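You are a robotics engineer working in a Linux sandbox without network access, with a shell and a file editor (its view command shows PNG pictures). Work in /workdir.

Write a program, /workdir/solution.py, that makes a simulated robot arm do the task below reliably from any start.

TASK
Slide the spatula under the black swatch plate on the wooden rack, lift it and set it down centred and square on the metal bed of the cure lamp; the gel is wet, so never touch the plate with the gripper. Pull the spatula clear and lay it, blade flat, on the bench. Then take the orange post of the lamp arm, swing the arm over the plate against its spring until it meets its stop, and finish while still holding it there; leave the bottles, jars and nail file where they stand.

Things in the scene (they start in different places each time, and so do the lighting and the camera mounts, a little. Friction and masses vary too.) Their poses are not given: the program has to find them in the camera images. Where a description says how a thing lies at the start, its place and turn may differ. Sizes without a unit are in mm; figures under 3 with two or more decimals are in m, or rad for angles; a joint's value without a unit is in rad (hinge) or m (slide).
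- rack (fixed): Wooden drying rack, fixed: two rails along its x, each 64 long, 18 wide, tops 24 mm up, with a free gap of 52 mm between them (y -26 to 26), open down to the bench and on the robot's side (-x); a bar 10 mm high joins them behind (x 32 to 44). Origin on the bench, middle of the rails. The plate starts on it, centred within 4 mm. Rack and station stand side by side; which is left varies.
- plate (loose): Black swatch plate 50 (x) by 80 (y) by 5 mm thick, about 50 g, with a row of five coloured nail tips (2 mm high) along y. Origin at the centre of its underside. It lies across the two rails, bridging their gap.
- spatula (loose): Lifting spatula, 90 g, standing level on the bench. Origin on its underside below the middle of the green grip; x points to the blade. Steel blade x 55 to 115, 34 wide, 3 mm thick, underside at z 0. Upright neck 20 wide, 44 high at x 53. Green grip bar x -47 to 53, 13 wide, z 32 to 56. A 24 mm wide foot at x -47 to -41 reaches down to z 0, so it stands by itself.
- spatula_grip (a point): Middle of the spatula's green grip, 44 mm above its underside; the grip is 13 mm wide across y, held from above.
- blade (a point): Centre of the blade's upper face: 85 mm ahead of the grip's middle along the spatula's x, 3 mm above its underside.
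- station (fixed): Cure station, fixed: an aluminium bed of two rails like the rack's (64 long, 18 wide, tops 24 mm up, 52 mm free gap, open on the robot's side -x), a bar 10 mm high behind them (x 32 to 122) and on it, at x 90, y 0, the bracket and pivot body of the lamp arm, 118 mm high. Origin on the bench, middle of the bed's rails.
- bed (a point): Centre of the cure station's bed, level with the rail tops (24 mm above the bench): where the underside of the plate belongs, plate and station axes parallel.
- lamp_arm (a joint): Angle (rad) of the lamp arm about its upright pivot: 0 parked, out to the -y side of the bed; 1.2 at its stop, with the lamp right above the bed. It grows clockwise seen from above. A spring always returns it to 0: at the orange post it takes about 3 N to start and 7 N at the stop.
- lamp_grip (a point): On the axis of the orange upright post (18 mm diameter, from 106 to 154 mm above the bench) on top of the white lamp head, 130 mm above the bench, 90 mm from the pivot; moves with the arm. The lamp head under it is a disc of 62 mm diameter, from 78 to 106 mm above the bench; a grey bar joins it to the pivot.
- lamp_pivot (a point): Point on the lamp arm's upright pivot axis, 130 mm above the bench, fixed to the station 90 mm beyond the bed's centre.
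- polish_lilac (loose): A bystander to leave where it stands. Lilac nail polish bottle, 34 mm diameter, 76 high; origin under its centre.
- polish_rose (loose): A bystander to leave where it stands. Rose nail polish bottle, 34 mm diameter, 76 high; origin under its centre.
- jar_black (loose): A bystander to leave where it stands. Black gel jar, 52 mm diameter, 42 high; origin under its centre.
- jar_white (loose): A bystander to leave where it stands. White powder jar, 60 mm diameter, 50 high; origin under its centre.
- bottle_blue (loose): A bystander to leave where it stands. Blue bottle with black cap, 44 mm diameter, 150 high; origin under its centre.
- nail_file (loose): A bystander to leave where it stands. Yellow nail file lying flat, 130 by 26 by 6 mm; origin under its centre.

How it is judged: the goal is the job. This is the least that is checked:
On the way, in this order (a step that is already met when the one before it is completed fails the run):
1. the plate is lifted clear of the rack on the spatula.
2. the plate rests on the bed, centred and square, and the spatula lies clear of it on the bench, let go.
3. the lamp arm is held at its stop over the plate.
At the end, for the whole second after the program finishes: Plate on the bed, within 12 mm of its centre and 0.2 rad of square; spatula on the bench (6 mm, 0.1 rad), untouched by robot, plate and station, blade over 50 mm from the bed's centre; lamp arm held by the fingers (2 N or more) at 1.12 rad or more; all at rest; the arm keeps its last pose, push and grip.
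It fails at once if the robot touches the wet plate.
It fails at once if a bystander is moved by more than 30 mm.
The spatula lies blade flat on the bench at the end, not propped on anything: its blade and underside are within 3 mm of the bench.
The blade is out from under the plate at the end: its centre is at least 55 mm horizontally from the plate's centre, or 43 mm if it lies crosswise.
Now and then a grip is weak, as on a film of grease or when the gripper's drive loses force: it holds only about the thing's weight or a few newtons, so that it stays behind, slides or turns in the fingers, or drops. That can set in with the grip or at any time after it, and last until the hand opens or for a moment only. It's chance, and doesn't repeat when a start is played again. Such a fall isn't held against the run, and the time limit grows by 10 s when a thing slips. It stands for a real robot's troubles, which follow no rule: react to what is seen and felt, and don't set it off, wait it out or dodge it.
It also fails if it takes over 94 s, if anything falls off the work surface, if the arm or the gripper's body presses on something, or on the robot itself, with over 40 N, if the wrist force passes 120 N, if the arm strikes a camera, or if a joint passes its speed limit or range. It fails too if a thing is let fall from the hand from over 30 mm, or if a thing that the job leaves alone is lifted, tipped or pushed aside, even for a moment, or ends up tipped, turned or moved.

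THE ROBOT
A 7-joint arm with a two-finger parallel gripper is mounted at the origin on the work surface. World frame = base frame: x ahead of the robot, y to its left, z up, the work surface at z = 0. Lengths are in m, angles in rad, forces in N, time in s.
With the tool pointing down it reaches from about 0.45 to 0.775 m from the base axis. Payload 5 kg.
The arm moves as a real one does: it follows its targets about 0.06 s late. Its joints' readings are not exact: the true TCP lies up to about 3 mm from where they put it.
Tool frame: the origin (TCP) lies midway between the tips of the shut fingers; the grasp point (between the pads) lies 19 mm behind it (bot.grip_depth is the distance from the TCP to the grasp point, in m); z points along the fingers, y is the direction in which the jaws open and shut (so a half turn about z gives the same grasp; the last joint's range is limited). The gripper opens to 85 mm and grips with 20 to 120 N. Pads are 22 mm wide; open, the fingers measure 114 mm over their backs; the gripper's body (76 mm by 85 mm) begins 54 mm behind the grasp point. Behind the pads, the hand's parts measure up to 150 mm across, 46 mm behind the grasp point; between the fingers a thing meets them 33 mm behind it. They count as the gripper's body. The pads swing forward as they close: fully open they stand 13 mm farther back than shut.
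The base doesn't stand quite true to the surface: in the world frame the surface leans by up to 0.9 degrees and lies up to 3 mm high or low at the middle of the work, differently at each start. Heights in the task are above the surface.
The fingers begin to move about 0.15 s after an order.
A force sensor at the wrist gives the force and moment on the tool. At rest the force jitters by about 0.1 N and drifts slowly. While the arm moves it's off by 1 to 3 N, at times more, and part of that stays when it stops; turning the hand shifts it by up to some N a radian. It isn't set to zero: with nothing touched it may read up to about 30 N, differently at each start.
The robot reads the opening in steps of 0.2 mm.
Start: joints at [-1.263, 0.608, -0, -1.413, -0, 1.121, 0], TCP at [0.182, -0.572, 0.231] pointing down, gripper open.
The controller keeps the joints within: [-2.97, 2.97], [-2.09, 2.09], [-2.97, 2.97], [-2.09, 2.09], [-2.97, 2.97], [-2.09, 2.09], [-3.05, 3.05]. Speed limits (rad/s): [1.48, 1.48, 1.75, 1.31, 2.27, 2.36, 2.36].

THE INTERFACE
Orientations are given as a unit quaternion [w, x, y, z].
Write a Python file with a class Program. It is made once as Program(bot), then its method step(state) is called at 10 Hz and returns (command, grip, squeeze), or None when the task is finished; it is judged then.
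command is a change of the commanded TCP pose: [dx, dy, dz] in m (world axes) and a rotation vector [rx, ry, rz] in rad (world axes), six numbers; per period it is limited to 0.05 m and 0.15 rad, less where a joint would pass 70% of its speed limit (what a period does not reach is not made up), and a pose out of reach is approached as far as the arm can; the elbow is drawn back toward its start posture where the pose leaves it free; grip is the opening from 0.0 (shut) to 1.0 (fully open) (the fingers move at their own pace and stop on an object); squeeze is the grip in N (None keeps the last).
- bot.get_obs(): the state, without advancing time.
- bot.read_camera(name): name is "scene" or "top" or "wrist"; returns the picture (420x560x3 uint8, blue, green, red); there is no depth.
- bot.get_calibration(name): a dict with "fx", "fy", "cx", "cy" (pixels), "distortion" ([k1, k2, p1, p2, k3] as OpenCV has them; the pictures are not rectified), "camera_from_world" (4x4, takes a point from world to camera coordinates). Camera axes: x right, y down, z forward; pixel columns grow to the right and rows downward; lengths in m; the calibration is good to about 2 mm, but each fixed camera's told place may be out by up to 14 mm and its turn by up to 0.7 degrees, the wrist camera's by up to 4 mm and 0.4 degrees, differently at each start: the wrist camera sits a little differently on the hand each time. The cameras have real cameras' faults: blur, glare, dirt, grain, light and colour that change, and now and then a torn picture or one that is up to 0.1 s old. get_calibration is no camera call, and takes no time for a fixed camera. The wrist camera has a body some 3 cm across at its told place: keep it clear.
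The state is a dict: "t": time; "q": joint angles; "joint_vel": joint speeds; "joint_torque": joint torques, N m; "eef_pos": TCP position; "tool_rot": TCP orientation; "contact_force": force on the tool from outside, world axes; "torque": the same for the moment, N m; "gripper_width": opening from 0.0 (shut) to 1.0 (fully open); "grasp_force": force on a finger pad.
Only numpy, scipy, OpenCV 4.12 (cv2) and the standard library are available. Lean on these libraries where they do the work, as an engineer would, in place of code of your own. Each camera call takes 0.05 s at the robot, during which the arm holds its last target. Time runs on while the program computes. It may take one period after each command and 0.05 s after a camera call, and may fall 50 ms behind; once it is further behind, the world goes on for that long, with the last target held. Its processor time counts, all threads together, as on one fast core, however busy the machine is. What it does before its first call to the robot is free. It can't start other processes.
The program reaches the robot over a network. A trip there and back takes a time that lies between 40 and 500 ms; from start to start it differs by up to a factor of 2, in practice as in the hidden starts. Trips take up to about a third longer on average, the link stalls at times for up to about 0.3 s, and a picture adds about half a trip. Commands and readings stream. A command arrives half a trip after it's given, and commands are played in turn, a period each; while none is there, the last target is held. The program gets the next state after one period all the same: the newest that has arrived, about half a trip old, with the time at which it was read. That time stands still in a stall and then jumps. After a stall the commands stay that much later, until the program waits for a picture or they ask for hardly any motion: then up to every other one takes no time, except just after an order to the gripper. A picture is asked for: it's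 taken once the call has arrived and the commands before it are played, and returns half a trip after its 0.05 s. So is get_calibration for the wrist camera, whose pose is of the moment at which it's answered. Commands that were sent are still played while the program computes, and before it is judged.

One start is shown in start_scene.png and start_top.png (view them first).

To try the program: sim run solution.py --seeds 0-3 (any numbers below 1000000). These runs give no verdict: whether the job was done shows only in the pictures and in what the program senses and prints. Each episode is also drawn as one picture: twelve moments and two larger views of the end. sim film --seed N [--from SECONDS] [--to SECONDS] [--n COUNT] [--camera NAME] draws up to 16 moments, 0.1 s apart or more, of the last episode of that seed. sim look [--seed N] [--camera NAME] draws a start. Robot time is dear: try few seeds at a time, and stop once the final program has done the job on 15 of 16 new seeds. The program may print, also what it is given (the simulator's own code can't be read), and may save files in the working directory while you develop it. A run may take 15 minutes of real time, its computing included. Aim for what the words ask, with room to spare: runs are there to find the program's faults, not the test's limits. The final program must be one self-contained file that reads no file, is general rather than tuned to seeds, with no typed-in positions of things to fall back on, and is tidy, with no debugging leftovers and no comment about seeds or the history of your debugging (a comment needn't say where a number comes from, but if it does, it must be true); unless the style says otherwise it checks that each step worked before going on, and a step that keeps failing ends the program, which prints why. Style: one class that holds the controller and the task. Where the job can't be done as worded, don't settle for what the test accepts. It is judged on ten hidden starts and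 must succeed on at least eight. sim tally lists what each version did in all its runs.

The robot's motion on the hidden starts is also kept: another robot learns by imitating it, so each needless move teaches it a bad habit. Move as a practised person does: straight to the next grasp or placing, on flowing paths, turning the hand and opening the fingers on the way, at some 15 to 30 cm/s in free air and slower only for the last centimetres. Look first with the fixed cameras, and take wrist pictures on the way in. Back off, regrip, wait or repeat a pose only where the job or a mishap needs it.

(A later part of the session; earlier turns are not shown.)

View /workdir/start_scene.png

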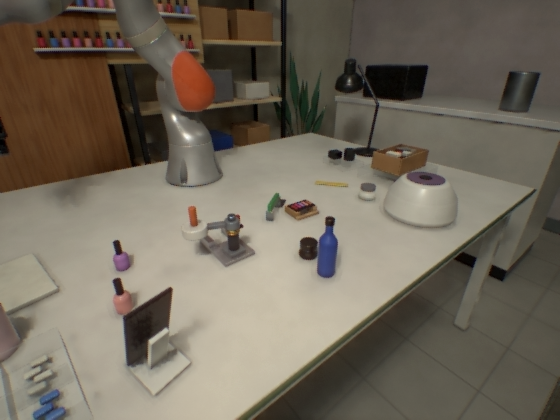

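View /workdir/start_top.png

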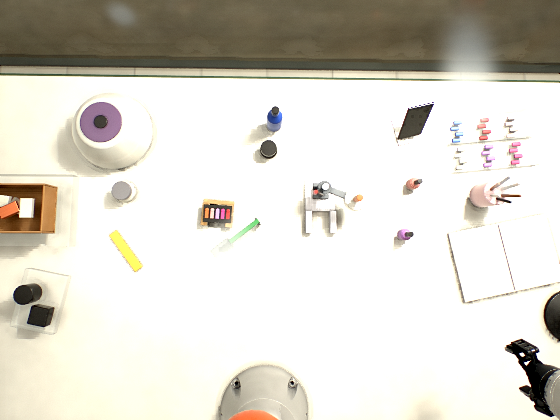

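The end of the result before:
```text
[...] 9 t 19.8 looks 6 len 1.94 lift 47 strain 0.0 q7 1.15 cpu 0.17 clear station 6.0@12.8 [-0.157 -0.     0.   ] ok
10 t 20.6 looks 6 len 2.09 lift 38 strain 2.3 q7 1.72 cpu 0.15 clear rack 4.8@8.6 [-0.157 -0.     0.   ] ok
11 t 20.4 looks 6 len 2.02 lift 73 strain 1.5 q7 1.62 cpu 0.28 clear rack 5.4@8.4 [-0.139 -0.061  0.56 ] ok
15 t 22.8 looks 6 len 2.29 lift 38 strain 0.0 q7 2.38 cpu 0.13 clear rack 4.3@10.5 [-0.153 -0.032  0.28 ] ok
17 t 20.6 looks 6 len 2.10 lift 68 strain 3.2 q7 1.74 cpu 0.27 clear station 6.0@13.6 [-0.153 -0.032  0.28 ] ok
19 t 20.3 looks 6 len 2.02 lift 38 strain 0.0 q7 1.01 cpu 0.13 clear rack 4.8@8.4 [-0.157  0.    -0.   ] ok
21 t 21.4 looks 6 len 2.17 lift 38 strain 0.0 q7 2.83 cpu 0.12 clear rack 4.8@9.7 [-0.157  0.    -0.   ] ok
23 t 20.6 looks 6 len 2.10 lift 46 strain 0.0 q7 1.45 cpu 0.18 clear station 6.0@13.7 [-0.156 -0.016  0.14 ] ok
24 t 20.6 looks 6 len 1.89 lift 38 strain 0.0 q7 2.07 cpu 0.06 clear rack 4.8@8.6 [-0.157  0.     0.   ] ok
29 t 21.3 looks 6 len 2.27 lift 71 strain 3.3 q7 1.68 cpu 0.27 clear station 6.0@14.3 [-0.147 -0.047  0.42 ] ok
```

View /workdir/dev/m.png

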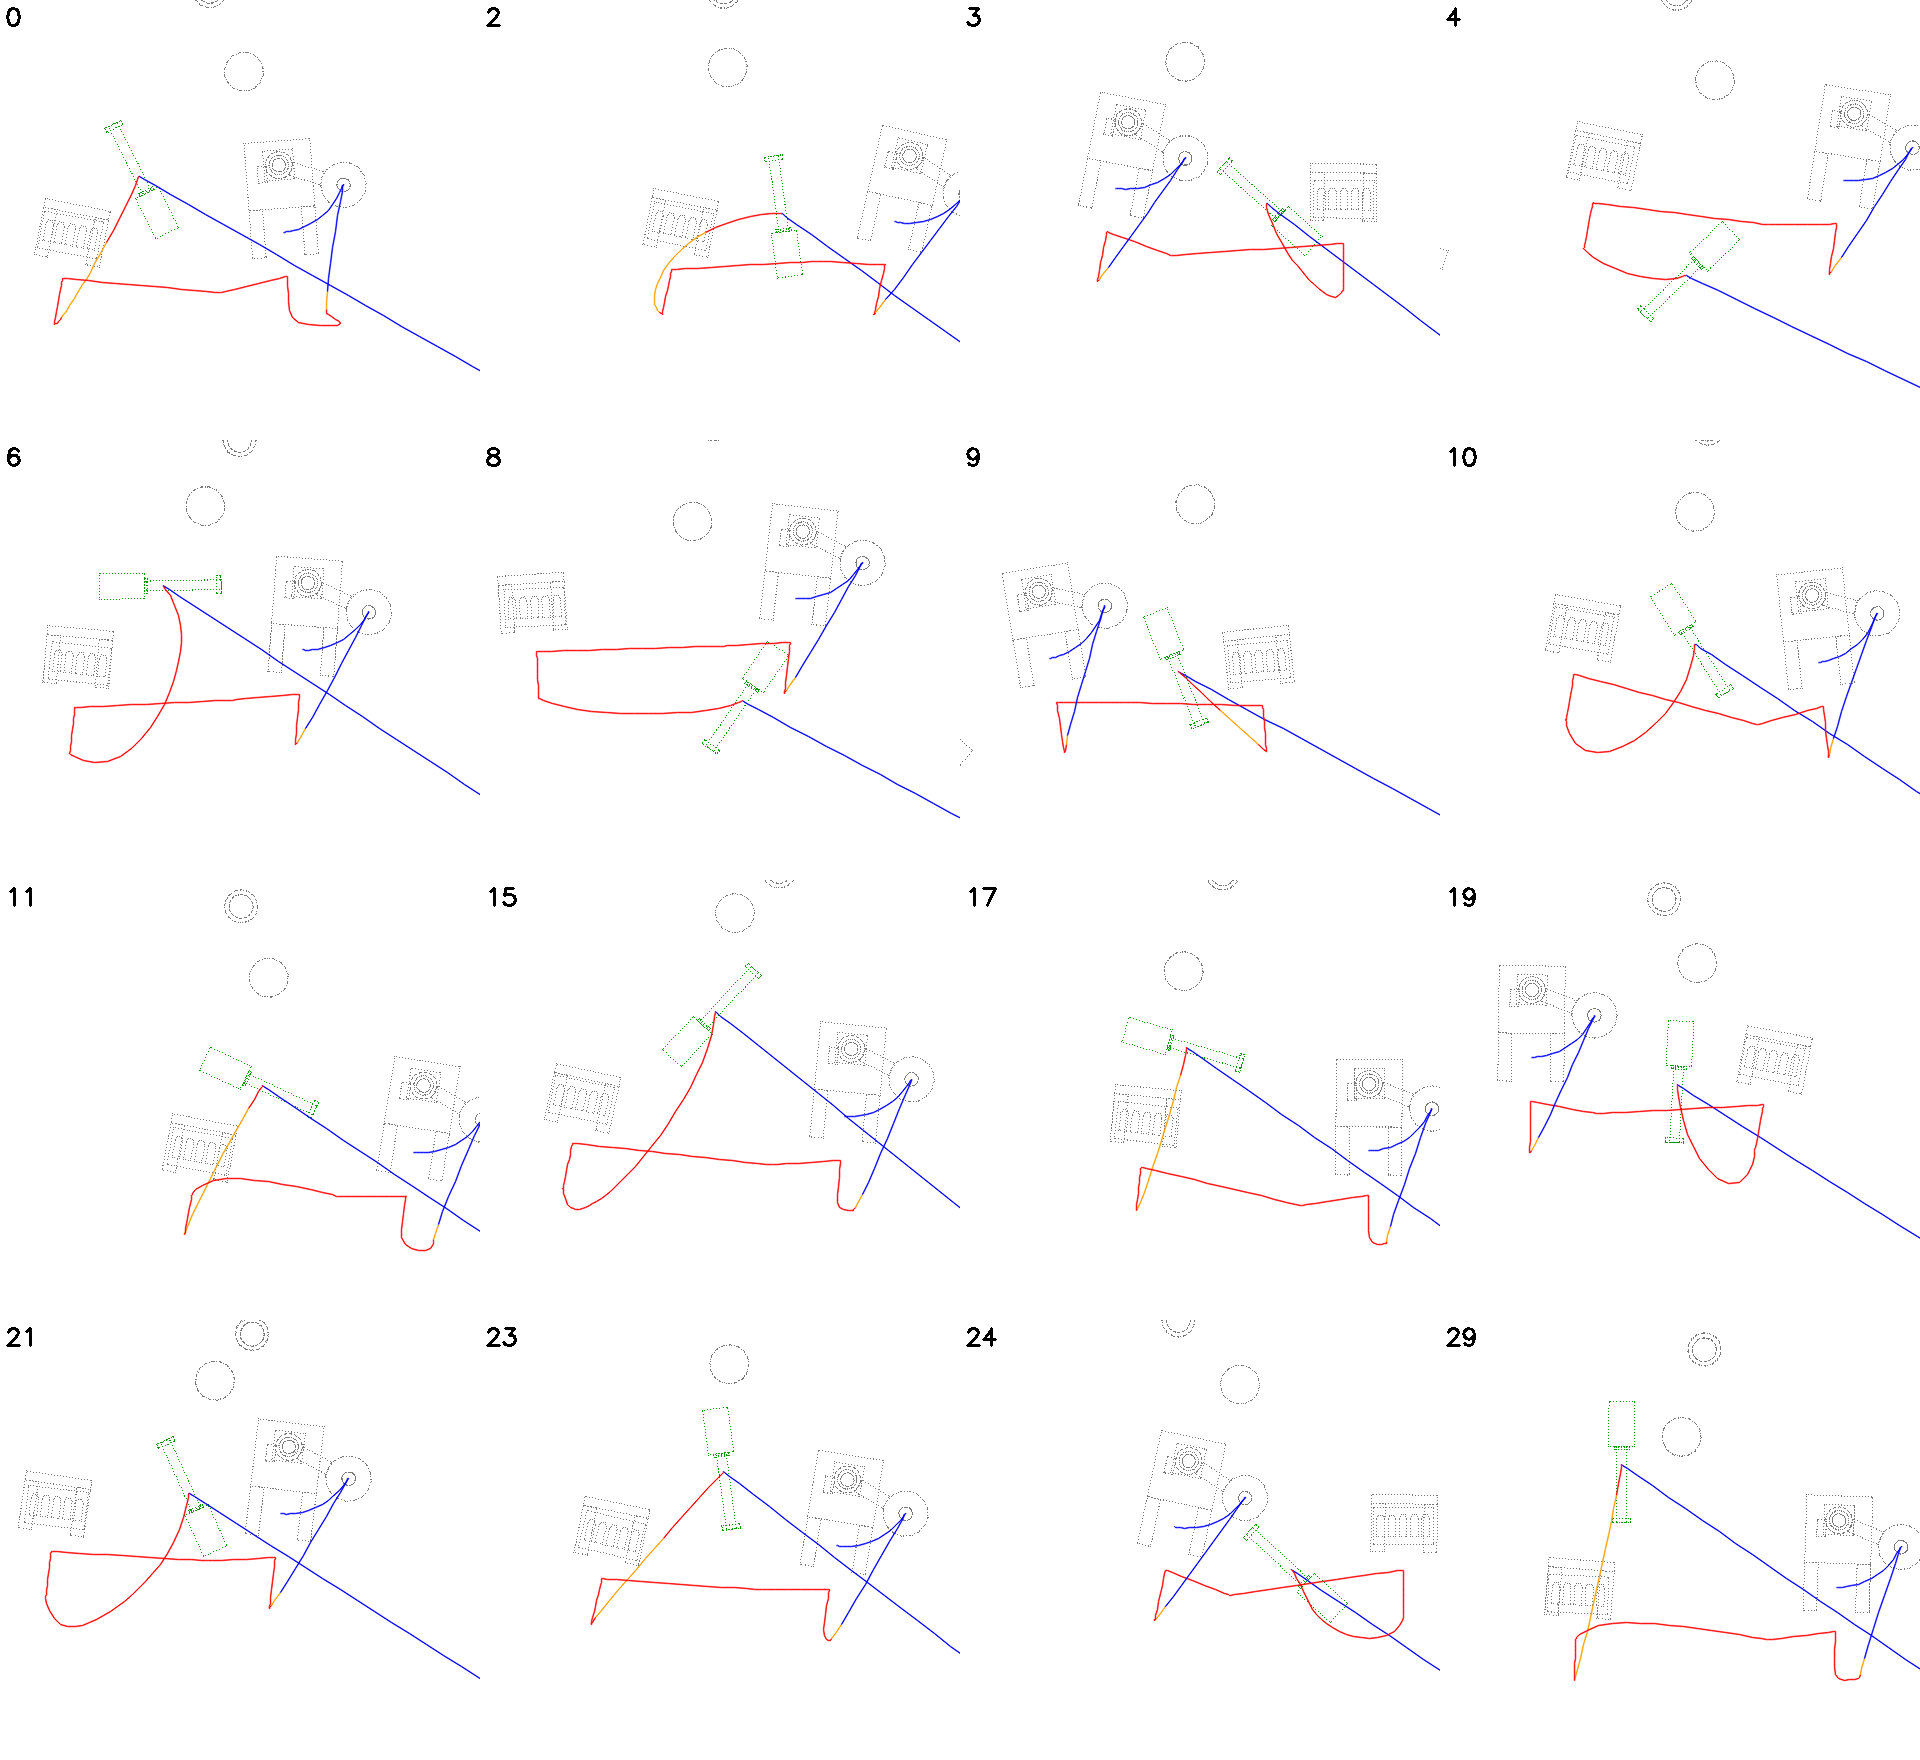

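```bash
cd /workdir; . dev/inj.sh; inj 6 scoop 14 3 14; inj 7 lift_plate 19 3 14; inj 8 deliver 10 25 0; inj 9 lay_down 4 2 13.4; inj 10 swing_lamp 20 4 45
```

```text
seed 6: stopped at 15.57 s: the force at the wrist passed 120 N (15.57 s, 0.59 s of it while the program computed)
  peaks (forces smoothed over 0.04 s; joint_speed as a share of its limit): {'wrist_N': 121.26, 'joint_speed': 0.46}
  printed:
    7.9 s: INJECT scoop
    10.5 s: the hand has bumped into something
    13.0 s: the hand has bumped into something
    15.5 s: the hand has bumped into something
seed 6 drawn, picture: /workdir/pics/film_16_6.png
1 run
seed 7: ran (30.6 s, 1.45 s of it while the program computed)
  peaks (forces smoothed over 0.04 s; joint_speed as a share of its limit): {'wrist_N': 14.39, 'joint_speed': 0.56}
  printed:
    10.4 s: INJECT lift_plate
    11.1 s: the spatula has slipped out of the grip
    Done: the plate is on the bed and the lamp is held at its stop.
    LOG dev/data/run_17992204807_32230.pkl | plate on bed [ -0.5   1.7  24.2  -0.1   0.5 -13.1] | end force [  7.2 -11.7   1.3] width 17.1
    |t |s pl88 sp92 st80 ja97 bo98 fi100 ra85 |w pl83 ra77 sp84 |w sp77 pl81 ra100 |w pl86(42) pl86 sp92(16) |w sp80 pl80 ra74 |w sp77 pl80 |w sp72 pl82 st54 |w sp81 pl76 st88 [rest 2.4] |w st70 pl93 sp94
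seed 7 drawn, picture: /workdir/pics/film_17_7.png
1 run
seed 8: ran (36.57 s, 0.73 s of it while the program computed)
  peaks (forces smoothed over 0.04 s; joint_speed as a share of its limit): {'wrist_N': 13.36, 'joint_speed': 0.59}
  printed:
    16.8 s: INJECT deliver
    16.9 s: the grip has gone weak
    Done: the plate is on the bed and the lamp is held at its stop.
    LOG dev/data/run_17992205116_840.pkl | plate on bed [ 0.1 -1.1 24.2 -0.4 -1.2  4.3] | end force [  0.2 -13.6   1.1] width 17.1
    |t |s pl89 sp80 st90 ja100 bo95 fi100 ra91 |w sp81 |w st71 sp81 |w sp85 pl86 ra86 |w sp80 pl84 |w sp82 [rest 2.2] |w pl99(27) pl99 sp82(22) |w sp80 pl81(12) st78 |w sp91 pl79 st83 [rest 2.4] |w st75 pl91 sp87
seed 8 drawn, picture: /workdir/pics/film_18_8.png
1 run
seed 9: ran (30.62 s, 1.28 s of it while the program computed)
  peaks (forces smoothed over 0.04 s; joint_speed as a share of its limit): {'wrist_N': 67.89, 'joint_speed': 0.52}
  printed:
    15.4 s: INJECT lay_down
    16.0 s: the hand has bumped into something
    Done: the plate is on the bed and the lamp is held at its stop.
    LOG dev/data/run_17992205509_2038.pkl | plate on bed [-0.1  0.9 24.1 -1.9 -0.6 -2. ] | end force [ 11.5 -10.7   0.2] width 17.1
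    |t |s pl89 sp93 st77 ja97 bo87 fi100 ra89 |w pl89 ra76 st77 sp87 |w sp77 pl85 ra100 |w sp80 pl81 |w sp74 pl84 st68 |w sp71 pl80 st86 [rest 2.4] |w sp74(1171) |w sp85(20) [rest 3.1] |w st69 pl87 sp81
seed 9 drawn, picture: /workdir/pics/film_19_9.png
1 run
seed 10: ran (31.32 s, 0.39 s of it while the program computed)
  peaks (forces smoothed over 0.04 s; joint_speed as a share of its limit): {'wrist_N': 24.92, 'joint_speed': 0.54}
  printed:
    21.9 s: INJECT swing_lamp
    22.3 s: the post has slipped out of the grip
    Done: the plate is on the bed and the lamp is held at its stop.
    LOG dev/data/run_17992205840_3182.pkl | plate on bed [-1.  -1.3 24.1 -0.1 -0.5  8.4] | end force [  5.  -11.2   3. ] width 17.1
    |t |s pl91 sp93 st82 ja100 bo100 fi100 ra80 |w pl79 ra78 st80 sp79 |w sp88 pl90 ra89 |w sp86 pl82 |w sp79 pl81 st67 |w sp80 pl81 st81 [rest 2.6] |w st69 pl89 sp90 |w st69
seed 10 drawn, picture: /workdir/pics/film_20_10.png
1 run
```

```bash
cd /workdir; sim film --seed 6 --from 8 --to 15.5 --n 16 --camera wrist; python3 dev/show.py _2038 trace 15.2 19.5 | cut -c1-175; python3 dev/show.py _840 pics 2 3; sed -n '/def recover_spatula/,/def search_fallen/p;/def back_off/,/def hand(/p;/def check/,/def plate_placed/p' solution.py
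```

```text
picture: /workdir/pics/part_0_6.png
15.24 [469.6 201.3  37.2] cmd-meas [-4.7 -0.7 -0.1] F [-0.2 -0.  -0. ] M [ -3.9 -15.4  10.8] w 12.5 g 28 cpu 0.00 lay_do/follow
15.34 [469.3 201.3  37.1] cmd-meas [-11.9  -1.8  -0.1] F [-0.1 -0.  -0.4] M [ -4.2 -18.   10.2] w 12.5 g 28 cpu 0.00 lay_do/follow
15.44 [467.3 200.9  37.1] cmd-meas [-20.6  -3.   -0.1] F [ 0.3  0.4 -0.5] M [ -4.1 -19.    9.5] w 12.5 g 28 cpu 0.00 lay_do/follow
15.55 [461.6 200.1  37.1] cmd-meas [-26.5  -3.9  -0. ] F [ 0.4  0.2 -0.7] M [ -5.1 -19.7   9.5] w 12.5 g 25 cpu 0.00 lay_do/follow
15.64 [454.2 199.   37. ] cmd-meas [-30.8  -4.5   0. ] F [ 1.1 -0.   0.4] M [ -2.9 -23.1   9.9] w 12.5 g 25 cpu 0.00 lay_do/follow
15.75 [442.4 197.3  37. ] cmd-meas [-29.2  -4.3  -0.4] F [-0.2  0.3  1.6] M [ -3.9 -15.2   8.8] w 13.3 g 25 cpu 0.00 lay_do/follow
15.84 [431.7 195.7  37.1] cmd-meas [-25.6  -3.8  -2. ] F [0.  0.1 1.1] M [ -2.8 -14.6   9.4] w 13.4 g 25 cpu 0.00 lay_do/follow
15.94 [420.6 194.1  37. ] cmd-meas [-17.8  -2.7  -4.4] F [ 3.5  1.4 11.7] M [  8.9 -58.8   9.6] w 12.3 g 25 cpu 0.00 lay_do/follow
16.03 [413.  193.3  36.9] cmd-meas [-10.2  -1.8  -4.3] F [ 7.3  0.5 47.7] M [  13.6 -177.3   11.8] w 12.3 g 25 cpu 0.00 back_o/settle
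16.14 [407.5 192.8  35.6] cmd-meas [-4.8 -1.3 -3.1] F [10.2  2.2 58.1] M [  22.6 -224.6    9.9] w 12.3 g 25 cpu 0.00 back_o/settle
16.23 [405.4 192.5  34.1] cmd-meas [-2.  -1.  -1.4] F [ 9.7  1.8 58.2] M [  17.2 -220.6   11.8] w 12.3 g 25 cpu 0.00 back_o/follow
16.46 [405.4 192.5  34.1] cmd-meas [ 0.4 -0.6 -1. ] F [ 9.7  2.2 63.5] M [  20.5 -213.2   13.4] w 12.3 g 25 cpu 0.00 back_o/follow
16.57 [405.4 192.4  34.1] cmd-meas [ 5.2  0.2 -0.3] F [ 6.   1.1 64.9] M [   6.8 -132.6   12.4] w 12.3 g 25 cpu 0.00 back_o/follow
16.66 [405.7 192.5  34.1] cmd-meas [11.6  1.1  0.7] F [-10.    2.3  69. ] M [ 37.4 186.8   7. ] w 12.3 g 25 cpu 0.00 back_o/follow
16.77 [408.4 192.7  34.2] cmd-meas [15.5  1.9  1.6] F [-6.2 -0.9 33.3] M [-17.9  85.4   9.9] w 12.3 g 25 cpu 0.00 back_o/follow
16.87 [413.8 193.2  34.5] cmd-meas [14.9  2.1  2.1] F [-0.2 -0.1  0.3] M [ -3.6 -20.3   9.7] w 12.3 g 27 cpu 0.00 back_o/follow
16.96 [419.2 193.9  35.2] cmd-meas [11.9  1.8  1.8] F [-0.8 -0.4 -1. ] M [ -4.5 -14.3  11. ] w 12.3 g 27 cpu 0.00 back_o/follow
17.06 [425.3 194.8  36.1] cmd-meas [6.4 0.9 1. ] F [-0.3  0.2 -0.5] M [ -3.6 -17.9  10.5] w 12.3 g 27 cpu 0.00 back_o/follow
17.17 [429.7 195.4  36.8] cmd-meas [2.  0.3 0.3] F [ 0.6  0.4 -0.3] M [ -4.6 -17.3  10.2] w 12.3 g 27 cpu 0.00 back_o/settle
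17.26 [431.3 195.6  37. ] cmd-meas [0.4 0.1 0.1] F [-0.   0.1 -0.7] M [ -4.5 -18.4  11.1] w 12.3 g 27 cpu 0.00 back_o/settle
17.36 [431.7 195.7  37.1] cmd-meas [-0.  0.  0.] F [-0.3 -0.1 -0.6] M [ -3.6 -16.9  10.6] w 12.3 g 27 cpu 0.00 put_ba/look
17.59 [431.7 195.7  37.1] cmd-meas [ 0.  0. -0.] F [-0.1  0.  -0.4] M [ -4.1 -16.3  10. ] w 12.3 g 27 cpu 0.00 put_ba/look
17.68 [431.7 195.7  37.1] cmd-meas [0. 0. 0.] F [ 0.1 -0.   0. ] M [ -3.8 -16.3  10. ] w 12.3 g 27 cpu 0.07 put_ba/releas/wait
18.00 [431.7 195.7  37.1] cmd-meas [-0.  0.  0.] F [ 0.1 -0.1  0.1] M [ -5.7 -15.1  10.4] w 12.3 g 27 cpu 0.00 put_ba/releas/wait
18.11 [431.7 195.7  37.1] cmd-meas [ 0. -0.  0.] F [ 0.1  0.  -0. ] M [ -4.4 -16.7   9.2] w 12.3 g 27 cpu 0.00 put_ba/releas/wait
18.21 [431.7 195.7  37.1] cmd-meas [-0. -0. -0.] F [ 0.1 -0.2  1.5] M [ -3.7 -14.9  10.3] w 15.9 g 0 cpu 0.00 put_ba/releas/wait
18.31 [431.7 195.7  37.1] cmd-meas [-0.  -0.   1.5] F [0.2 0.  1.3] M [ -5.1 -14.6  10. ] w 30.5 g 0 cpu 0.02 approa/follow
18.41 [431.7 195.7  37.1] cmd-meas [0.  0.  7.4] F [0.2 0.1 1. ] M [ -3.9 -15.   10.1] w 35.9 g 0 cpu 0.00 approa/follow
18.52 [431.7 195.7  37.6] cmd-meas [ 0.1  0.  19.6] F [ 0.2 -0.1  0.9] M [ -4.2 -14.2   9.3] w 35.9 g 0 cpu 0.00 approa/follow
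18.62 [431.6 195.7  40.7] cmd-meas [ 0.3  0.1 35.8] F [0.1 0.1 0.2] M [ -5.2 -15.4  10.6] w 35.9 g 0 cpu 0.00 approa/follow
18.72 [431.7 195.7  49.2] cmd-meas [ 0.6  0.2 50.7] F [ 0.3 -0.4  0.3] M [ -5.3 -14.6   9.8] w 35.9 g 0 cpu 0.00 approa/follow
18.81 [431.8 195.8  62.7] cmd-meas [ 1.3  0.2 62.4] F [ 0.2 -0.3  0.7] M [ -4.9 -14.5  10.1] w 35.9 g 0 cpu 0.00 approa/follow
18.91 [432.  195.8  83.2] cmd-meas [ 2.4  0.3 65.6] F [0.3 1.7 0.7] M [ -4.3 -15.1  10.4] w 35.9 g 0 cpu 0.00 approa/follow
19.01 [432.6 195.9 107.2] cmd-meas [ 3.3  0.4 58.8] F [-1.   0.5  0.7] M [ -5.2 -15.5  10.7] w 35.9 g 0 cpu 0.00 approa/follow
19.12 [433.7 196.1 134.1] cmd-meas [ 3.1  0.4 40.5] F [-0.1 -0.4  0.9] M [ -4.5 -15.6   8.1] w 35.9 g 0 cpu 0.00 approa/follow
19.21 [435.1 196.3 153.9] cmd-meas [ 2.1  0.2 22.8] F [-0.9 -0.8  2.4] M [ -4.8 -15.4  10.1] w 35.9 g 0 cpu 0.00 approa/follow
19.32 [436.5 196.5 169.4] cmd-meas [0.6 0.  7.3] F [0.5 0.3 2.5] M [ -5.5 -15.    9.5] w 35.9 g 0 cpu 0.00 approa/look
19.41 [437.2 196.6 175.3] cmd-meas [-0.  -0.1  1.3] F [0.4 0.1 1.9] M [ -4.6 -15.7   9.5] w 35.9 g 0 cpu 0.00 approa/look
    def recover_spatula(self):
        """After a slip or a bump: stop, and put the spatula down if it is still held."""
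        self.held, self.guard, self.upset = None, np.inf, True
        where = key_of(self.hand())
        yield from self.back_off()
        if self.parent["spatula"] == "hand":
            if self.width() > BAR_WIDTH / 2:
                yield from self.put_back()
            else:
                self.seat("spatula", "bench", 0, where)
        self.guard = BUMP

    def put_back(self):
        """Lower a spatula that sits badly in the hand until it stands, and let go of it."""
        view = yield from self.look()
        seen = self.track(view, "spatula", SLIPPED)
        self.guard = 3 * BUMP
        spatula = self.pose("spatula", "bench")
        lowest = apply(spatula, SHAPES["spatula"].points)[:, Z].min()
        if seen and lowest > SLIDE_Z and not self.blade_in():
            yield from self.lay_down(self.pose("spatula"))
            return
        drop = (spatula @ (GRASP_X, 0, 0, 1))[Z] - (4 * MM if seen else SKIM_Z)
        if drop > 0:
            yield from self.follow([(self.key - drop * np.eye(6)[Z], GENTLE)])
        yield from self.release()

    def search_fallen(self, view):
    def check(self, *names):
        """Take a wrist picture and make sure that the named things are where they should be."""
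        for _ in range(3):
            view = yield from self.look()
            before, grip = self.snapshot(), self.local["spatula"]
            slack = {"spatula": SLIPPED, "plate": SLID}
            missing = [name for name in names
                       if not self.track(view, name, slack.get(name, FIXED)) and self.in_view(view, name, 30)]
            if self.held == "spatula":
                ends = np.array([(TAIL_X, 0, 0), (TIP_X, 0, 0)])
                if np.linalg.norm(apply(grip, ends) - apply(self.local["spatula"], ends), axis=1).max() > 7 * MM:
                    raise Mishap("the spatula has slipped in the fingers")
            if not missing:
                return view
            self.restore(before)
        raise Mishap(f"the {missing[0]} is not where it should be")

    def plate_placed(self, leeway=1):
    def back_off(self):
        """Stop, and if the hand presses on something, return to where it was still free."""
        yield from self.settle()
        free = [pose for pose, force in self.trail if np.linalg.norm(force) < BUMP / 3]
        if np.linalg.norm(self.force()) > BUMP and free:
            yield from self.follow([(hand_key(free[-1]), SLOW)])
            yield from self.settle()
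        self.put("hand", None, self.hand(), HAND_DOUBT)

    def hand(self):
```

```bash
cd /workdir; cat -n solution.py | sed -n 1,520p
```

```bash
cd /workdir; cat -n solution.py | sed -n 520,1100p
```

View /workdir/pics/part_0_6.png

```text
     1	"""Move a wet swatch plate from its rack to the cure lamp on a spatula, then hold the lamp over it.
     2	
     3	Cameras, hand, bench and things are nodes of a small scene graph whose errors share one Kalman
     4	filter. Each picture corrects it by fitting the things' known shapes to the picture's edges. The
     5	task is a generator that yields one command a period and checks each step by sight or by feel.
     6	
     7	The hand frame sits at the TCP with z up the fingers and x toward the wrist camera. A "key" is a
     8	pose written as x, y, z, roll, pitch, yaw.
     9	"""
    10	from collections import namedtuple
    11	from itertools import product
    12	
    13	import cv2
    14	import numpy as np
    15	from scipy.ndimage import convolve1d, gaussian_filter1d, maximum_filter
    16	from scipy.spatial.transform import Rotation
    17	
    18	cv2.setNumThreads(1)
    19	
    20	MM = 1e-3
    21	PERIOD = 0.1
    22	X, Y, Z, ROLL, PITCH, YAW = range(6)
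    23	
    24	# The arm and its gripper.
    25	SHOULDER, UPPER_ARM, FOREARM, WRIST_TO_TCP = 0.36, 0.42, 0.40, 0.2994
    26	NEAREST, FARTHEST = 0.418, 0.80  # shoulder-to-wrist distances that keep the elbow off its limits
    27	JOINT_SPEEDS = 0.6 * np.array([1.48, 1.48, 1.75, 1.31, 2.27, 2.36, 2.36])
    28	JAW_SPAN = 85 * MM
    29	FAST, CARRY, SLOW, GENTLE, TURN_SPEED = 0.28, 0.19, 0.08, 0.04, 1.3
    30	SIDE_STIFFNESS = 13e3  # N/m, of the hand against the lamp's stop
    31	GIVE = np.array([11e-6, 0, 4e-6])  # m per N and period by which the hand yields along its axes
    32	BLEND = np.hanning(7) / 3
    33	OPENING, SQUEEZE, BUMP = 36 * MM, 25.0, 18.0
    34	ROOM = 14 * MM  # kept around things in free moves
    35	
    36	# The job. Places along the spatula count from its origin, heights from the bench.
    37	BAR_WIDTH, POST_WIDTH, BLADE_TOP, RAIL_TOP = 13 * MM, 18 * MM, 3 * MM, 24 * MM
    38	GRASP_X, GRASP_Z = 30 * MM, 46 * MM  # near the balance point of spatula and plate
    39	TAIL_X, LOAD_X, TIP_X = -47 * MM, 89 * MM, 115 * MM
    40	SLIDE_Z, SKIM_Z, PEEK_Z, CARRY_Z = 11 * MM, 18 * MM, 34 * MM, 38 * MM
    41	RUN_IN = 62 * MM  # the slide from just short of the plate to right under it
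    42	MOUTH_X = -42 * MM  # the blade's tip just outside the rails
    43	LAMP_RADIUS, LAMP_STOP, POST_GRASP_Z, POST_OPENING = 90 * MM, 1.2, 119 * MM, 42 * MM
    44	HOVER_Z = 0.18  # the fingertips clear everything on the bench
    45	
    46	# Doubts, in mm and mrad.
    47	HAND_DOUBT = (0.7, 0.7, 0.7, 1, 1, 1)
    48	FIXED = (1.5, 1.5, 1.5, 5, 5, 15)
    49	SLID = (6, 6, 0.5, 3, 3, 80)
    50	SLIPPED = (8, 0.3, 8, 3, 120, 3)
    51	FALLEN = (6, 6, 10, 80, 100, 80)
    52	
    53	# ---------------------------------------------------------------- shapes, in mm
    54	# Every part is an upright convex prism. Its cue says how its outline shows in a picture.
    55	Part = namedtuple("Part", "outline low high cue")
    56	Shape = namedtuple("Shape", "planes starts points tangents faces cues smooth")
    57	View = namedtuple("View", "camera matrix distortion layers slopes fields floors")
    58	CUES = ("edge", "dark", "light", "green", "warm", "blue", "yellow", "pink")
    59	NAIL = np.array([(-14, -5), (10, -5), (14.5, -2.6), (14.5, 2.6), (10, 5), (-14, 5)])
    60	POST_X, POST_Y = 90 - 90 * np.cos(LAMP_STOP), -90 * np.sin(LAMP_STOP)
    61	
    62	
    63	def box(x0, x1, y0, y1, low, high, cue=None):
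    64	    return Part(np.array([(x0, y0), (x1, y0), (x1, y1), (x0, y1)], float), low, high, cue)
    65	
    66	
    67	def disc(x, y, radius, low, high, cue=None):
    68	    angles = np.arange(16) * np.pi / 8
    69	    return Part(np.c_[x + radius * np.cos(angles), y + radius * np.sin(angles)], low, high, cue)
    70	
    71	
    72	def turned(part, angle, x, y):
    73	    c, s = np.cos(angle), np.sin(angle)
    74	    return part._replace(outline=part.outline @ [[c, s], [-s, c]] + (x, y))
    75	
    76	
    77	def rails(cue):
    78	    return [box(-32, 32, 26, 44, 0, 24, cue), box(-32, 32, -44, -26, 0, 24, cue)]
    79	
    80	
    81	def hand_parts(opening):
    82	    inner, wide = opening / 2, 64 + opening / 8
    83	    parts = [box(-38, 38, -43, 43, 73, 165)]
    84	    for side in (-1, 1):
    85	        parts += [box(-12, 12, *sorted((side * inner, side * (inner + 16))), 0, 42),
    86	                  box(-19, 19, *sorted((side * inner, side * (inner + 36))), 42, 62),
    87	                  box(-19, 19, *sorted((side * inner, side * wide)), 62, 110)]
    88	    return parts
    89	
    90	
    91	def build(parts, spacing=4.0):
    92	    """Turn parts into their bounding planes and into points along their edges, in m."""
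    93	    planes, starts, rows = [], [], []
    94	    up = np.array([0.0, 0.0, 1.0])
    95	    for outline, low, high, cue in parts:
    96	        sides = np.roll(outline, -1, 0) - outline
    97	        normals = np.c_[sides[:, 1], -sides[:, 0], np.zeros(len(sides))] / np.hypot(*sides.T)[:, None]
    98	        starts.append(len(planes))
    99	        planes += [(*n, -MM * n[:2] @ p) for n, p in zip(normals, outline)]
   100	        planes += [(*up, -MM * high), (*-up, MM * low)]
   101	        rounded = len(outline) > 4
   102	        for i, (p, side) in enumerate(zip(outline, sides)):
   103	            for a, b, other, smooth in (((*p, high), (*p + side, high), up, False),
   104	                                        ((*p, low), (*p + side, low), -up, False),
   105	                                        ((*p, low), (*p, high), normals[i - 1], rounded)):
   106	                span = np.subtract(b, a)
   107	                length = np.linalg.norm(span)
   108	                count = max(round(length / spacing), rounded)
   109	                rows += [(MM * (a + span * (k + 0.5) / count), span / length, (normals[i], other),
   110	                          CUES.index(cue) if cue else -1, smooth) for k in range(count)]
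   111	    return Shape(np.array(planes), starts, *map(np.array, zip(*rows)))
   112	
   113	
   114	SHAPES = {name: build(parts) for name, parts in {
   115	    "rack": rails("warm") + [box(32, 44, -44, 44, 0, 10, "warm")],
   116	    "plate": [box(-25, 25, -40, 40, 0, 5, "dark")]
   117	    + [Part(NAIL + (0, y), 5, 7, "light") for y in range(-30, 31, 15)],
   118	    "spatula": [box(-47, 53, -6.5, 6.5, 32, 56, "green"), box(55, 115, -17, 17, 0, 3, "edge"),
   119	                box(51, 55, -10, 10, 0, 44, "edge"), box(-47, -41, -12, 12, 0, 32)],
   120	    "station": rails("edge") + [
   121	        box(32, 122, -44, 44, 0, 10, "edge"), box(70, 110, -20, 20, 10, 22), disc(90, 0, 13, 22, 84),
   122	        disc(90, 0, 18, 84, 106, "edge"), disc(90, 0, 9, 106, 118, "edge"), box(68, 90, 17, 29, 70, 104),
   123	        turned(box(-60, -17, -9, 9, 90, 102, "edge"), LAMP_STOP, 90, 0),
   124	        disc(POST_X, POST_Y, 30.3, 79, 106, "edge"), disc(POST_X, POST_Y, 9, 106, 154, "warm")],
   125	    "jar": [disc(0, 0, 26, 0, 42, "dark")],
   126	    "bottle": [disc(0, 0, 22, 0, 100, "blue"), disc(0, 0, 16, 100, 150)],
   127	    "file": [box(-65, 65, -13, 13, 0, 6, "yellow")],
   128	}.items()}
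   129	HANDS = [build(hand_parts(opening), 18.0) for opening in range(0, 91, 6)]
   130	NODES = ("bench", "hand", "wrist", "top", "scene", *SHAPES)
   131	
   132	# For the search of a whole picture: a coloured mark on each thing (its cue, size and place), how
   133	# many such patches and which turns to try, and the doubt around each try.
   134	MARKS = {
   135	    "plate": ("pink", 25, (0, -15, 7), 7, (-0.3, 0, 0.3), (3, 5, 0, 0, 0, 60)),
   136	    "spatula": ("green", 20, (3, 0, 50), 2, np.arange(20) * np.pi / 10, (16, 2, 0, 0, 0, 60)),
   137	    "station": ("warm", 18, (POST_X, POST_Y, 140), 4, (-0.3, -0.1, 0.1, 0.3), (4, 4, 0, 0, 0, 40)),
   138	    "jar": ("dark", 52, (0, 0, 35), 4, (0,), (4, 4, 0, 0, 0, 0)),
   139	    "bottle": ("blue", 44, (0, 0, 60), 2, (0,), (7, 7, 0, 0, 0, 0)),
   140	    "file": ("yellow", 30, (0, 0, 6), 1, np.arange(10) * np.pi / 10, (18, 2, 0, 0, 0, 60)),
   141	}
   142	CHANCE = 0.12  # an edge point's response where there is no edge
   143	MIN_SHARE = 0.45  # of a thing's edge points that must lie on edges of the picture
   144	
   145	
   146	# ---------------------------------------------------------------- geometry
   147	def frames(keys):
   148	    keys = np.asarray(keys, float)
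   149	    poses = np.zeros(keys.shape[:-1] + (4, 4))
   150	    poses[..., :3, :3] = Rotation.from_euler("xyz", keys[..., 3:]).as_matrix()
   151	    poses[..., :3, 3], poses[..., 3, 3] = keys[..., :3], 1
   152	    return poses
   153	
   154	
   155	def frame(x=0.0, y=0.0, z=0.0, roll=0.0, pitch=0.0, yaw=0.0):
   156	    return frames((x, y, z, roll, pitch, yaw))
   157	
   158	
   159	def key_of(pose):
   160	    return np.r_[pose[:3, 3], Rotation.from_matrix(pose[:3, :3]).as_euler("xyz")]
   161	
   162	
   163	def moved(pose, twist):
   164	    """The pose shifted and turned in its own axes."""
   165	    step = np.eye(4)
   166	    step[:3, :3], step[:3, 3] = cv2.Rodrigues(twist[3:])[0], twist[:3]
   167	    return pose @ step
   168	
   169	
   170	def twist_between(start, end):
   171	    step = np.linalg.inv(start) @ end
   172	    return np.r_[step[:3, 3], Rotation.from_matrix(step[:3, :3]).as_rotvec()]
   173	
   174	
   175	def wrap(angle):
   176	    return (angle + np.pi) % (2 * np.pi) - np.pi
   177	
   178	
   179	def apply(pose, points):
   180	    return points @ pose[..., :3, :3].swapaxes(-1, -2) + pose[..., None, :3, 3]
   181	
   182	
   183	def covariance(doubt):
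   184	    return np.diag(np.square(np.multiply(doubt, MM)))
   185	
   186	
   187	def gap(shape, pose, points):
   188	    """A lower bound, up to ROOM, on each point's distance from the shape at a pose; negative inside."""
   189	    corners = apply(pose, shape.points)
   190	    near = np.ones(points.shape[:-1], bool)
   191	    for axis, (low, high) in enumerate(zip(corners.min(0) - ROOM, corners.max(0) + ROOM)):
   192	        near &= (points[..., axis] > low) & (points[..., axis] < high)
   193	    out = np.full(near.shape, ROOM)
   194	    if near.any():
   195	        planes = shape.planes @ np.linalg.inv(pose)
   196	        heights = planes[:, :3] @ points[near].T + planes[:, 3:]
   197	        out[near] = np.min([part.max(0) for part in np.split(heights, shape.starts[1:])], 0)
   198	    return np.minimum(out, ROOM)
   199	
   200	
   201	def hidden(shape, points, eye, margin):
   202	    """Whether the shape, grown by the margin, lies between each point and the eye."""
   203	    height = points @ shape.planes[:, :3].T + shape.planes[:, 3] - margin
   204	    rate = (eye - points) @ shape.planes[:, :3].T + 1e-12
   205	    crossing = -height / rate
   206	    enter = np.maximum.reduceat(np.where(rate < 0, crossing, 0), shape.starts, 1)
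   207	    leave = np.minimum.reduceat(np.where(rate > 0, crossing, 1), shape.starts, 1)
   208	    return (np.maximum(enter, 0) < np.minimum(leave, 1)).any(1)
   209	
   210	
   211	def posture(hands):
   212	    """Joint angles with the elbow upright, and the shoulder-to-wrist distance, for hand poses."""
   213	    x, y, z = (hands[:, :3, 3] + WRIST_TO_TCP * hands[:, :3, 2] - (0, 0, SHOULDER)).T
   214	    span = np.sqrt(x * x + y * y + z * z)
   215	    base = np.arctan2(y, x)
   216	    elbow = np.arccos(np.clip((span ** 2 - UPPER_ARM ** 2 - FOREARM ** 2) / (2 * UPPER_ARM * FOREARM), -1, 1))
   217	    shoulder = np.arctan2(np.hypot(x, y), z) - np.arctan2(FOREARM * np.sin(elbow), UPPER_ARM + FOREARM * np.cos(elbow))
   218	    forearm = Rotation.from_euler("ZY", np.c_[base, shoulder + elbow])
   219	    wrist = (forearm.inv() * Rotation.from_matrix(hands[:, :3, :3] * (-1, 1, -1))).as_euler("ZYZ")
   220	    return np.c_[base, shoulder, 0 * base, -elbow, wrist], span
   221	
   222	
   223	def strain(hands):
   224	    """How far (m) each hand pose lies outside the arm's comfortable reach; 0 inside it."""
   225	    joints, span = posture(hands)
   226	    return np.max([0 * span, NEAREST - span, span - FARTHEST, 0.1 * (0.25 - joints[:, 5]),
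   227	                   0.1 * (joints[:, 5] - 2.0), 0.1 * (np.abs(joints[:, 4]) - 1.4)], 0)
   228	
   229	
   230	def hand_key(pose):
   231	    """The key of a hand pose, its yaw on the turn that the last joint can reach."""
   232	    key, joints = key_of(pose), posture(pose[None])[0][0]
   233	    key[YAW] += 2 * np.pi * np.round((joints[0] - joints[6] - key[YAW]) / (2 * np.pi))
   234	    return key
   235	
   236	
   237	# ---------------------------------------------------------------- pictures
   238	def make_view(camera, picture, calibration):
   239	    """Split a picture into one layer for each cue, with the layers' gradients."""
   240	    white = np.maximum(np.percentile(picture[::6, ::6].reshape(-1, 3), 60, axis=0), 20).astype(np.float32)
   241	    b, g, r = cv2.split(cv2.GaussianBlur(picture.astype(np.float32), (0, 0), 0.7) / white)
   242	    value = np.maximum(np.maximum(b, g), r)
   243	    layers = ((b + g + r) / 3, -value, value, g - np.maximum(r, b), r - (g + b) / 2, b - (r + g) / 2,
   244	              np.minimum(r, g) - b, (r + b) / 2 - g)
   245	    slopes, fields, floors = [], [], []
   246	    for layer in layers[:-1]:
   247	        gx, gy = (cv2.Sobel(layer, cv2.CV_32F, *axis, scale=1 / 8) for axis in ((1, 0), (0, 1)))
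   248	        size = cv2.magnitude(gx, gy)
   249	        floors.append(0.008 + 2.5 * float(np.median(size[::6, ::6])))
   250	        slopes.append(cv2.merge((gx, gy)))
   251	        size += floors[-1]
   252	        fields.append(cv2.GaussianBlur(cv2.merge((gx / size, gy / size)), (3, 3), 0))
   253	    c = calibration
   254	    matrix = np.array([[c["fx"], 0, c["cx"]], [0, c["fy"], c["cy"]], [0, 0, 1]])
   255	    return View(camera, matrix, np.asarray(c["distortion"], float), layers, slopes, fields, np.array(floors))
   256	
   257	
   258	def project(view, pose, points):
   259	    """Pixels of a thing's points, given its pose in the camera, and their rates per twist of it."""
   260	    pixels, rates = cv2.projectPoints(apply(pose, points), np.zeros(3), np.zeros(3), view.matrix, view.distortion)
   261	    shift = rates[:, 3:6].reshape(-1, 2, 3) @ pose[:3, :3]
   262	    return pixels[:, 0], np.concatenate([shift, np.cross(points[:, None], shift)], 2)
   263	
   264	
   265	def response(maps, cues, pixels, normals):
   266	    """How well the gradients at the pixels (points x trials x 2) fit each point's edge."""
   267	    out = np.empty(pixels.shape[:2], np.float32)
   268	    for cue in np.unique(cues):
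   269	        rows = cues == cue
   270	        slope = cv2.remap(maps[cue], pixels[rows].astype(np.float32, copy=False), None, cv2.INTER_LINEAR)
   271	        nx, ny = normals[rows].T.astype(np.float32)[..., None]
   272	        across = -(slope[..., 0] * nx + slope[..., 1] * ny)
   273	        along = np.abs(slope[..., 0] * ny - slope[..., 1] * nx)
   274	        out[rows] = np.maximum((np.abs(across) if CUES[cue] == "edge" else across) - 0.5 * along, 0)
   275	    return out
   276	
   277	
   278	class Mishap(Exception):
   279	    """A step went wrong and may be tried again."""
   280	
   281	
   282	class Failure(Exception):
   283	    """The job cannot go on."""
   284	
   285	
   286	class Program:
   287	    def __init__(self, bot):
   288	        self.bot = bot
   289	        self.state = self.key = self.zero = None
   290	        self.opening, self.guard, self.held = JAW_SPAN, BUMP, None
   291	        self.trail, self.handled, self.upset = [], False, False
   292	        self.calibrations = {}
   293	        self.parent, self.local = {}, {}
   294	        self.cov = np.zeros((6 * len(NODES), 6 * len(NODES)))
   295	        self.task = self.run()
   296	
   297	    def step(self, state):
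   298	        self.state = state
   299	        try:
   300	            return next(self.task, None)
   301	        except Failure as failure:
   302	            print(f"Stopped: {failure}")
   303	            return None
   304	
   305	    # ------------------------------------------------------------ the task
   306	    def run(self):
   307	        self.survey()
   308	        yield from self.retry(self.move_plate, self.recover_spatula, 5)
   309	        yield from self.retry(self.swing_lamp, self.recover_lamp, 3)
   310	        print("Done: the plate is on the bed and the lamp is held at its stop.")
   311	
   312	    def retry(self, job, recover, tries):
   313	        for attempt in range(tries):
   314	            try:
   315	                if attempt:
   316	                    yield from recover()
   317	                yield from job()
   318	                return
   319	            except Mishap as mishap:
   320	                print(f"{self.state['t']:.1f} s: {mishap}")
   321	                reason = mishap
   322	        raise Failure(f"{job.__name__} failed {tries} times, lastly because {reason}")
   323	
   324	    def survey(self):
   325	        """Find everything with the fixed cameras."""
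   326	        self.calibrations = {name: self.bot.get_calibration(name) for name in ("top", "scene", "wrist")}
   327	        self.sync()
   328	        self.put("bench", None, frame(x=0.6), (0, 0, 2, 8, 8, 0))
   329	        for name, calibration in self.calibrations.items():
   330	            pose = np.linalg.inv(calibration["camera_from_world"])
   331	            if name == "wrist":
   332	                self.put(name, "hand", np.linalg.inv(self.pose("hand")) @ pose, (2.3, 2.3, 2.3, 4, 4, 4))
   333	            else:
   334	                self.put(name, None, pose, (8, 8, 8, 7, 7, 7))
   335	        for _ in range(3):
   336	            views = [self.picture(name) for name in ("top", "scene")]
   337	            for view, name in product(views, MARKS):
   338	                if name not in self.local and (view.camera == "top" or name in ("plate", "spatula", "station")):
   339	                    self.find(view, name, RAIL_TOP * (name == "plate"))
   340	            missing = {"plate", "spatula", "station"} - self.local.keys()
   341	            if not missing:
   342	                break
   343	        else:
   344	            raise Failure(f"cannot find the {' and the '.join(sorted(missing))}")
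   345	        self.put("rack", "plate", frame(z=-RAIL_TOP), (2.5, 2.5, 0.1, 1, 1, 30))
   346	        self.seat("rack", "bench", 0)
   347	        self.track(views[0], "rack")
   348	        self.orient_spatula(views)
   349	
   350	    def move_plate(self):
   351	        """Whatever is left to do of: take the spatula, scoop, deliver, lay the spatula down."""
   352	        yield from self.approach_spatula(0.15)
   353	        if not (self.plate_placed() and self.spatula_laid()):
   354	            yield from self.take_spatula()
   355	            if self.parent["plate"] != "spatula" and not self.plate_placed():
   356	                yield from self.scoop()
   357	            if self.parent["plate"] == "spatula":
   358	                yield from self.deliver()
   359	            yield from self.lay_down(self.pose("station") @ frame(MOUTH_X - TIP_X))
   360	        self.opening = POST_OPENING
   361	        yield from self.follow(self.route(self.leave(), self.on_post(0, HOVER_Z), FAST))
   362	        view = yield from self.check("station", "plate")
   363	        if not self.plate_placed(1.6):
   364	            raise Mishap("the plate has moved off the middle of the bed")
   365	        if self.in_view(view, "spatula") and not (self.track(view, "spatula", SLID) and self.spatula_laid()):
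   366	            raise Mishap("the spatula does not stand where it was put")
   367	
   368	    def approach_spatula(self, height):
   369	        """Go above the spatula and measure it there; after a mishap, search for it and for the plate."""
   370	        self.opening = OPENING
   371	        for rise in (0, 0, 0.1):
   372	            hover = hand_key(self.choose_grasp()[1] @ frame(z=height + rise))
   373	            if np.abs(hover - self.key).max() > 0.02:
   374	                yield from self.follow(self.route(self.leave(), hover, FAST))
   375	            view = yield from self.look()
   376	            if self.upset:
   377	                seen = self.search_fallen(view)
   378	                self.upset = not seen
   379	            else:
   380	                self.track_fixtures(view)
   381	                if not self.handled:
   382	                    self.orient_spatula([view])
   383	                seen = self.track(view, "spatula", SLID) or self.find(view, "spatula", 0, FALLEN)
   384	            if seen and np.abs(hand_key(self.choose_grasp()[1]) - hover)[3:].max() < 0.5:
   385	                return
   386	        raise Failure("the spatula is not found upright, or the plate is neither on rails nor on the blade")
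   387	
   388	    def take_spatula(self):
   389	        """Grasp the spatula from above it. If only an awkward grasp is free, move it into the open first."""
   390	        for _ in range(2):
   391	            cost, grasp, usable = self.choose_grasp()
   392	            if cost > 25:
   393	                raise Failure("the hand has no room to take the spatula")
   394	            back = 0.7 * (np.linalg.inv(grasp) @ frames(self.key))[Z, 3]
   395	            yield from self.follow([(hand_key(grasp @ frame(z=z)), speed)
   396	                                    for z, speed in ((back, FAST), (0.02, FAST), (0, SLOW))])
   397	            yield from self.close(BAR_WIDTH, "spatula")
   398	            self.seat("spatula", "hand")
   399	            self.handled = True
   400	            if usable:
   401	                return
   402	            yield from self.lay_down(self.pose("rack") @ frame(MOUTH_X - 0.03 - TIP_X))
   403	            yield from self.approach_spatula(0.06)
   404	        raise Mishap("no grasp of the spatula suits the job")
   405	
   406	    def choose_grasp(self):
   407	        """The best hand pose on the grip: its cost, the pose, and whether the job can be done with it."""
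   408	        spatula = self.pose("spatula")
   409	        spatula = spatula @ frame(roll=-key_of(spatula)[ROLL])
   410	        loads = np.array([self.pose(name) @ frame(-LOAD_X, z=SLIDE_Z) for name in ("rack", "station")])
   411	        body, best = self.body(OPENING), (np.inf,)
   412	        for lean, x in product((0, 0.25, -0.25, 0.5, -0.5, 0.7, -0.7), np.linspace(GRASP_X, -GRASP_X, 5)):
   413	            hold = frame(x, 0, GRASP_Z + 4 * MM * abs(lean), pitch=lean) @ frame(z=-self.bot.grip_depth)
   414	            usable = lean == 0 and (x == GRASP_X or x >= 0 and not strain(loads @ hold).any())
   415	            cost = (GRASP_X - x) / 0.06 + 2 * abs(lean) + 3 * (not usable)
   416	            if cost < best[0]:
   417	                way = spatula @ hold @ frames(np.outer((0, 0.02, 0.04, 0.07, 0.1), np.eye(6)[Z]))
   418	                room = min(c.min() for name, c in self.clearances(way, body).items() if name != "spatula")
   419	                cost += max(0, 7 * MM - room) / MM + strain(way).max() / MM
   420	                best = min(best, (cost, spatula @ hold, usable), key=lambda option: option[0])
   421	        return best
   422	
   423	    def scoop(self):
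   424	        """Slide the blade under the plate and lift it off its rails."""
   425	        support = self.support("plate")
   426	        outside = self.blade_in() != support or self.pose("spatula", "bench")[Z, 3] > SKIM_Z
   427	        if outside:
   428	            peek = self.holding(self.lane(support) @ frame(self.load_x(support) - RUN_IN, z=PEEK_Z))
   429	            yield from self.follow(self.route(self.leave(), peek, CARRY))
   430	        yield from self.check("spatula", "plate", support)
   431	        lane, end = self.lane(support), self.load_x(support)
   432	        start = end - RUN_IN if outside else min(end, (np.linalg.inv(lane) @ self.pose("spatula"))[X, 3])
   433	        stages = [(start, PEEK_Z - 5 * MM, SLOW)] if outside else []
   434	        stages += [(start, SLIDE_Z, SLOW), (max(start, end - 0.012), SLIDE_Z, SLOW), (end, SLIDE_Z, GENTLE)]
   435	        yield from self.lift_plate(lane @ frame(end),
   436	                                   [(self.holding(lane @ frame(x, z=z)), speed) for x, z, speed in stages])
   437	
   438	    def load_x(self, support):
   439	        """Where along a support the spatula must be to lift the plate, its tip short of the back bar."""
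   440	        return min(self.pose("plate", support)[X, 3] - LOAD_X, 30 * MM - TIP_X)
   441	
   442	    def lift_plate(self, place, lead):
   443	        """Raise the spatula over its place under the plate and see that the plate rides on it."""
   444	        yield from self.follow(lead + [(self.holding(place @ frame(z=CARRY_Z)), GENTLE)])
   445	        self.seat("plate", "spatula", BLADE_TOP)
   446	        yield from self.check("spatula", "plate")
   447	
   448	    def deliver(self):
   449	        """Carry the plate to the bed and lower the blade away from under it."""
   450	        side = np.sign(self.pose("plate", "station")[Y, 3])
   451	        beside = self.pose("station") @ frame(-0.015 - LOAD_X, 0.09 * side, CARRY_Z)
   452	        yield from self.follow(self.route(self.leave(), self.holding(beside), CARRY))
   453	        yield from self.check("spatula", "plate", "station")
   454	        for _ in range(3):
   455	            load = key_of(self.local["plate"])
   456	            place = frame(yaw=-np.clip(load[YAW], -0.1, 0.1)) @ frame(-load[X], -load[Y])
   457	            x, y = (place @ frame(LOAD_X))[:2, 3]
   458	            place = self.pose("station") @ frame(min(4 * MM - x, 0), np.clip(y, -4 * MM, 4 * MM) - y) @ place
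   459	            yield from self.follow([(self.holding(place @ frame(z=CARRY_Z - 2 * MM)), CARRY),
   460	                                    (self.holding(place @ frame(z=SLIDE_Z)), GENTLE)])
   461	            self.seat("plate", "bench", RAIL_TOP)
   462	            yield from self.check("spatula", "plate", "station")
   463	            if self.plate_placed():
   464	                return
   465	            place = self.lane("station") @ frame(self.load_x("station"))
   466	            yield from self.lift_plate(place, [(self.holding(place @ frame(z=SLIDE_Z)), GENTLE)])
   467	        raise Mishap("the plate does not come to lie centred on the bed")
   468	
   469	    def lay_down(self, wish):
   470	        """Stand the spatula on the bench at the free place nearest the wished one, and let go."""
   471	        place = self.parking(wish)
   472	        legs = self.route(self.leave(), self.holding(place @ frame(z=SLIDE_Z)), CARRY)
   473	        yield from self.follow(legs + [(self.holding(place @ frame(z=self.rest_height(place))), GENTLE)])
   474	        yield from self.release()
   475	
   476	    def rest_height(self, place):
   477	        """The hair's breadth left under the spatula when it is let go, as the stiff arm would press hard."""
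   478	        before = self.snapshot()
   479	        self.put("hand", None, place @ self.pose("hand", "spatula"), HAND_DOUBT)
   480	        ends = np.array([(0, 0, 1, 0, -x, 0) for x in (TAIL_X, TIP_X)]) @ self.jacobian("spatula", "bench")
   481	        doubt = np.sqrt(np.diag(ends @ self.cov @ ends.T).max())
   482	        self.restore(before)
   483	        return min(2 * doubt, 7 * MM)
   484	
   485	    def release(self):
   486	        self.seat("spatula", "bench", 0)
   487	        self.held, self.opening, self.guard = None, OPENING, np.inf
   488	        yield from self.wait(lambda: self.width() > BAR_WIDTH + 3 * MM, "the fingers do not open")
   489	        self.guard = BUMP
   490	
   491	    def recover_spatula(self):
   492	        """After a slip or a bump: stop, and put the spatula down if it is still held."""
   493	        self.held, self.guard, self.upset = None, np.inf, True
   494	        where = key_of(self.hand())
   495	        yield from self.back_off()
   496	        if self.parent["spatula"] == "hand":
   497	            if self.width() > BAR_WIDTH / 2:
   498	                yield from self.put_back()
   499	            else:
   500	                self.seat("spatula", "bench", 0, where)
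   501	        self.guard = BUMP
   502	
   503	    def put_back(self):
   504	        """Lower a spatula that sits badly in the hand until it stands, and let go of it."""
   505	        view = yield from self.look()
   506	        seen = self.track(view, "spatula", SLIPPED)
   507	        self.guard = 3 * BUMP
   508	        spatula = self.pose("spatula", "bench")
   509	        lowest = apply(spatula, SHAPES["spatula"].points)[:, Z].min()
   510	        if seen and lowest > SLIDE_Z and not self.blade_in():
   511	            yield from self.lay_down(self.pose("spatula"))
   512	            return
   513	        drop = (spatula @ (GRASP_X, 0, 0, 1))[Z] - (4 * MM if seen else SKIM_Z)
   514	        if drop > 0:
   515	            yield from self.follow([(self.key - drop * np.eye(6)[Z], GENTLE)])
   516	        yield from self.release()
   517	
   518	    def search_fallen(self, view):
   519	        """Find the spatula again, upright, and the plate, on rails or on the blade; whether both are so."""
   520	        before = self.snapshot()
```

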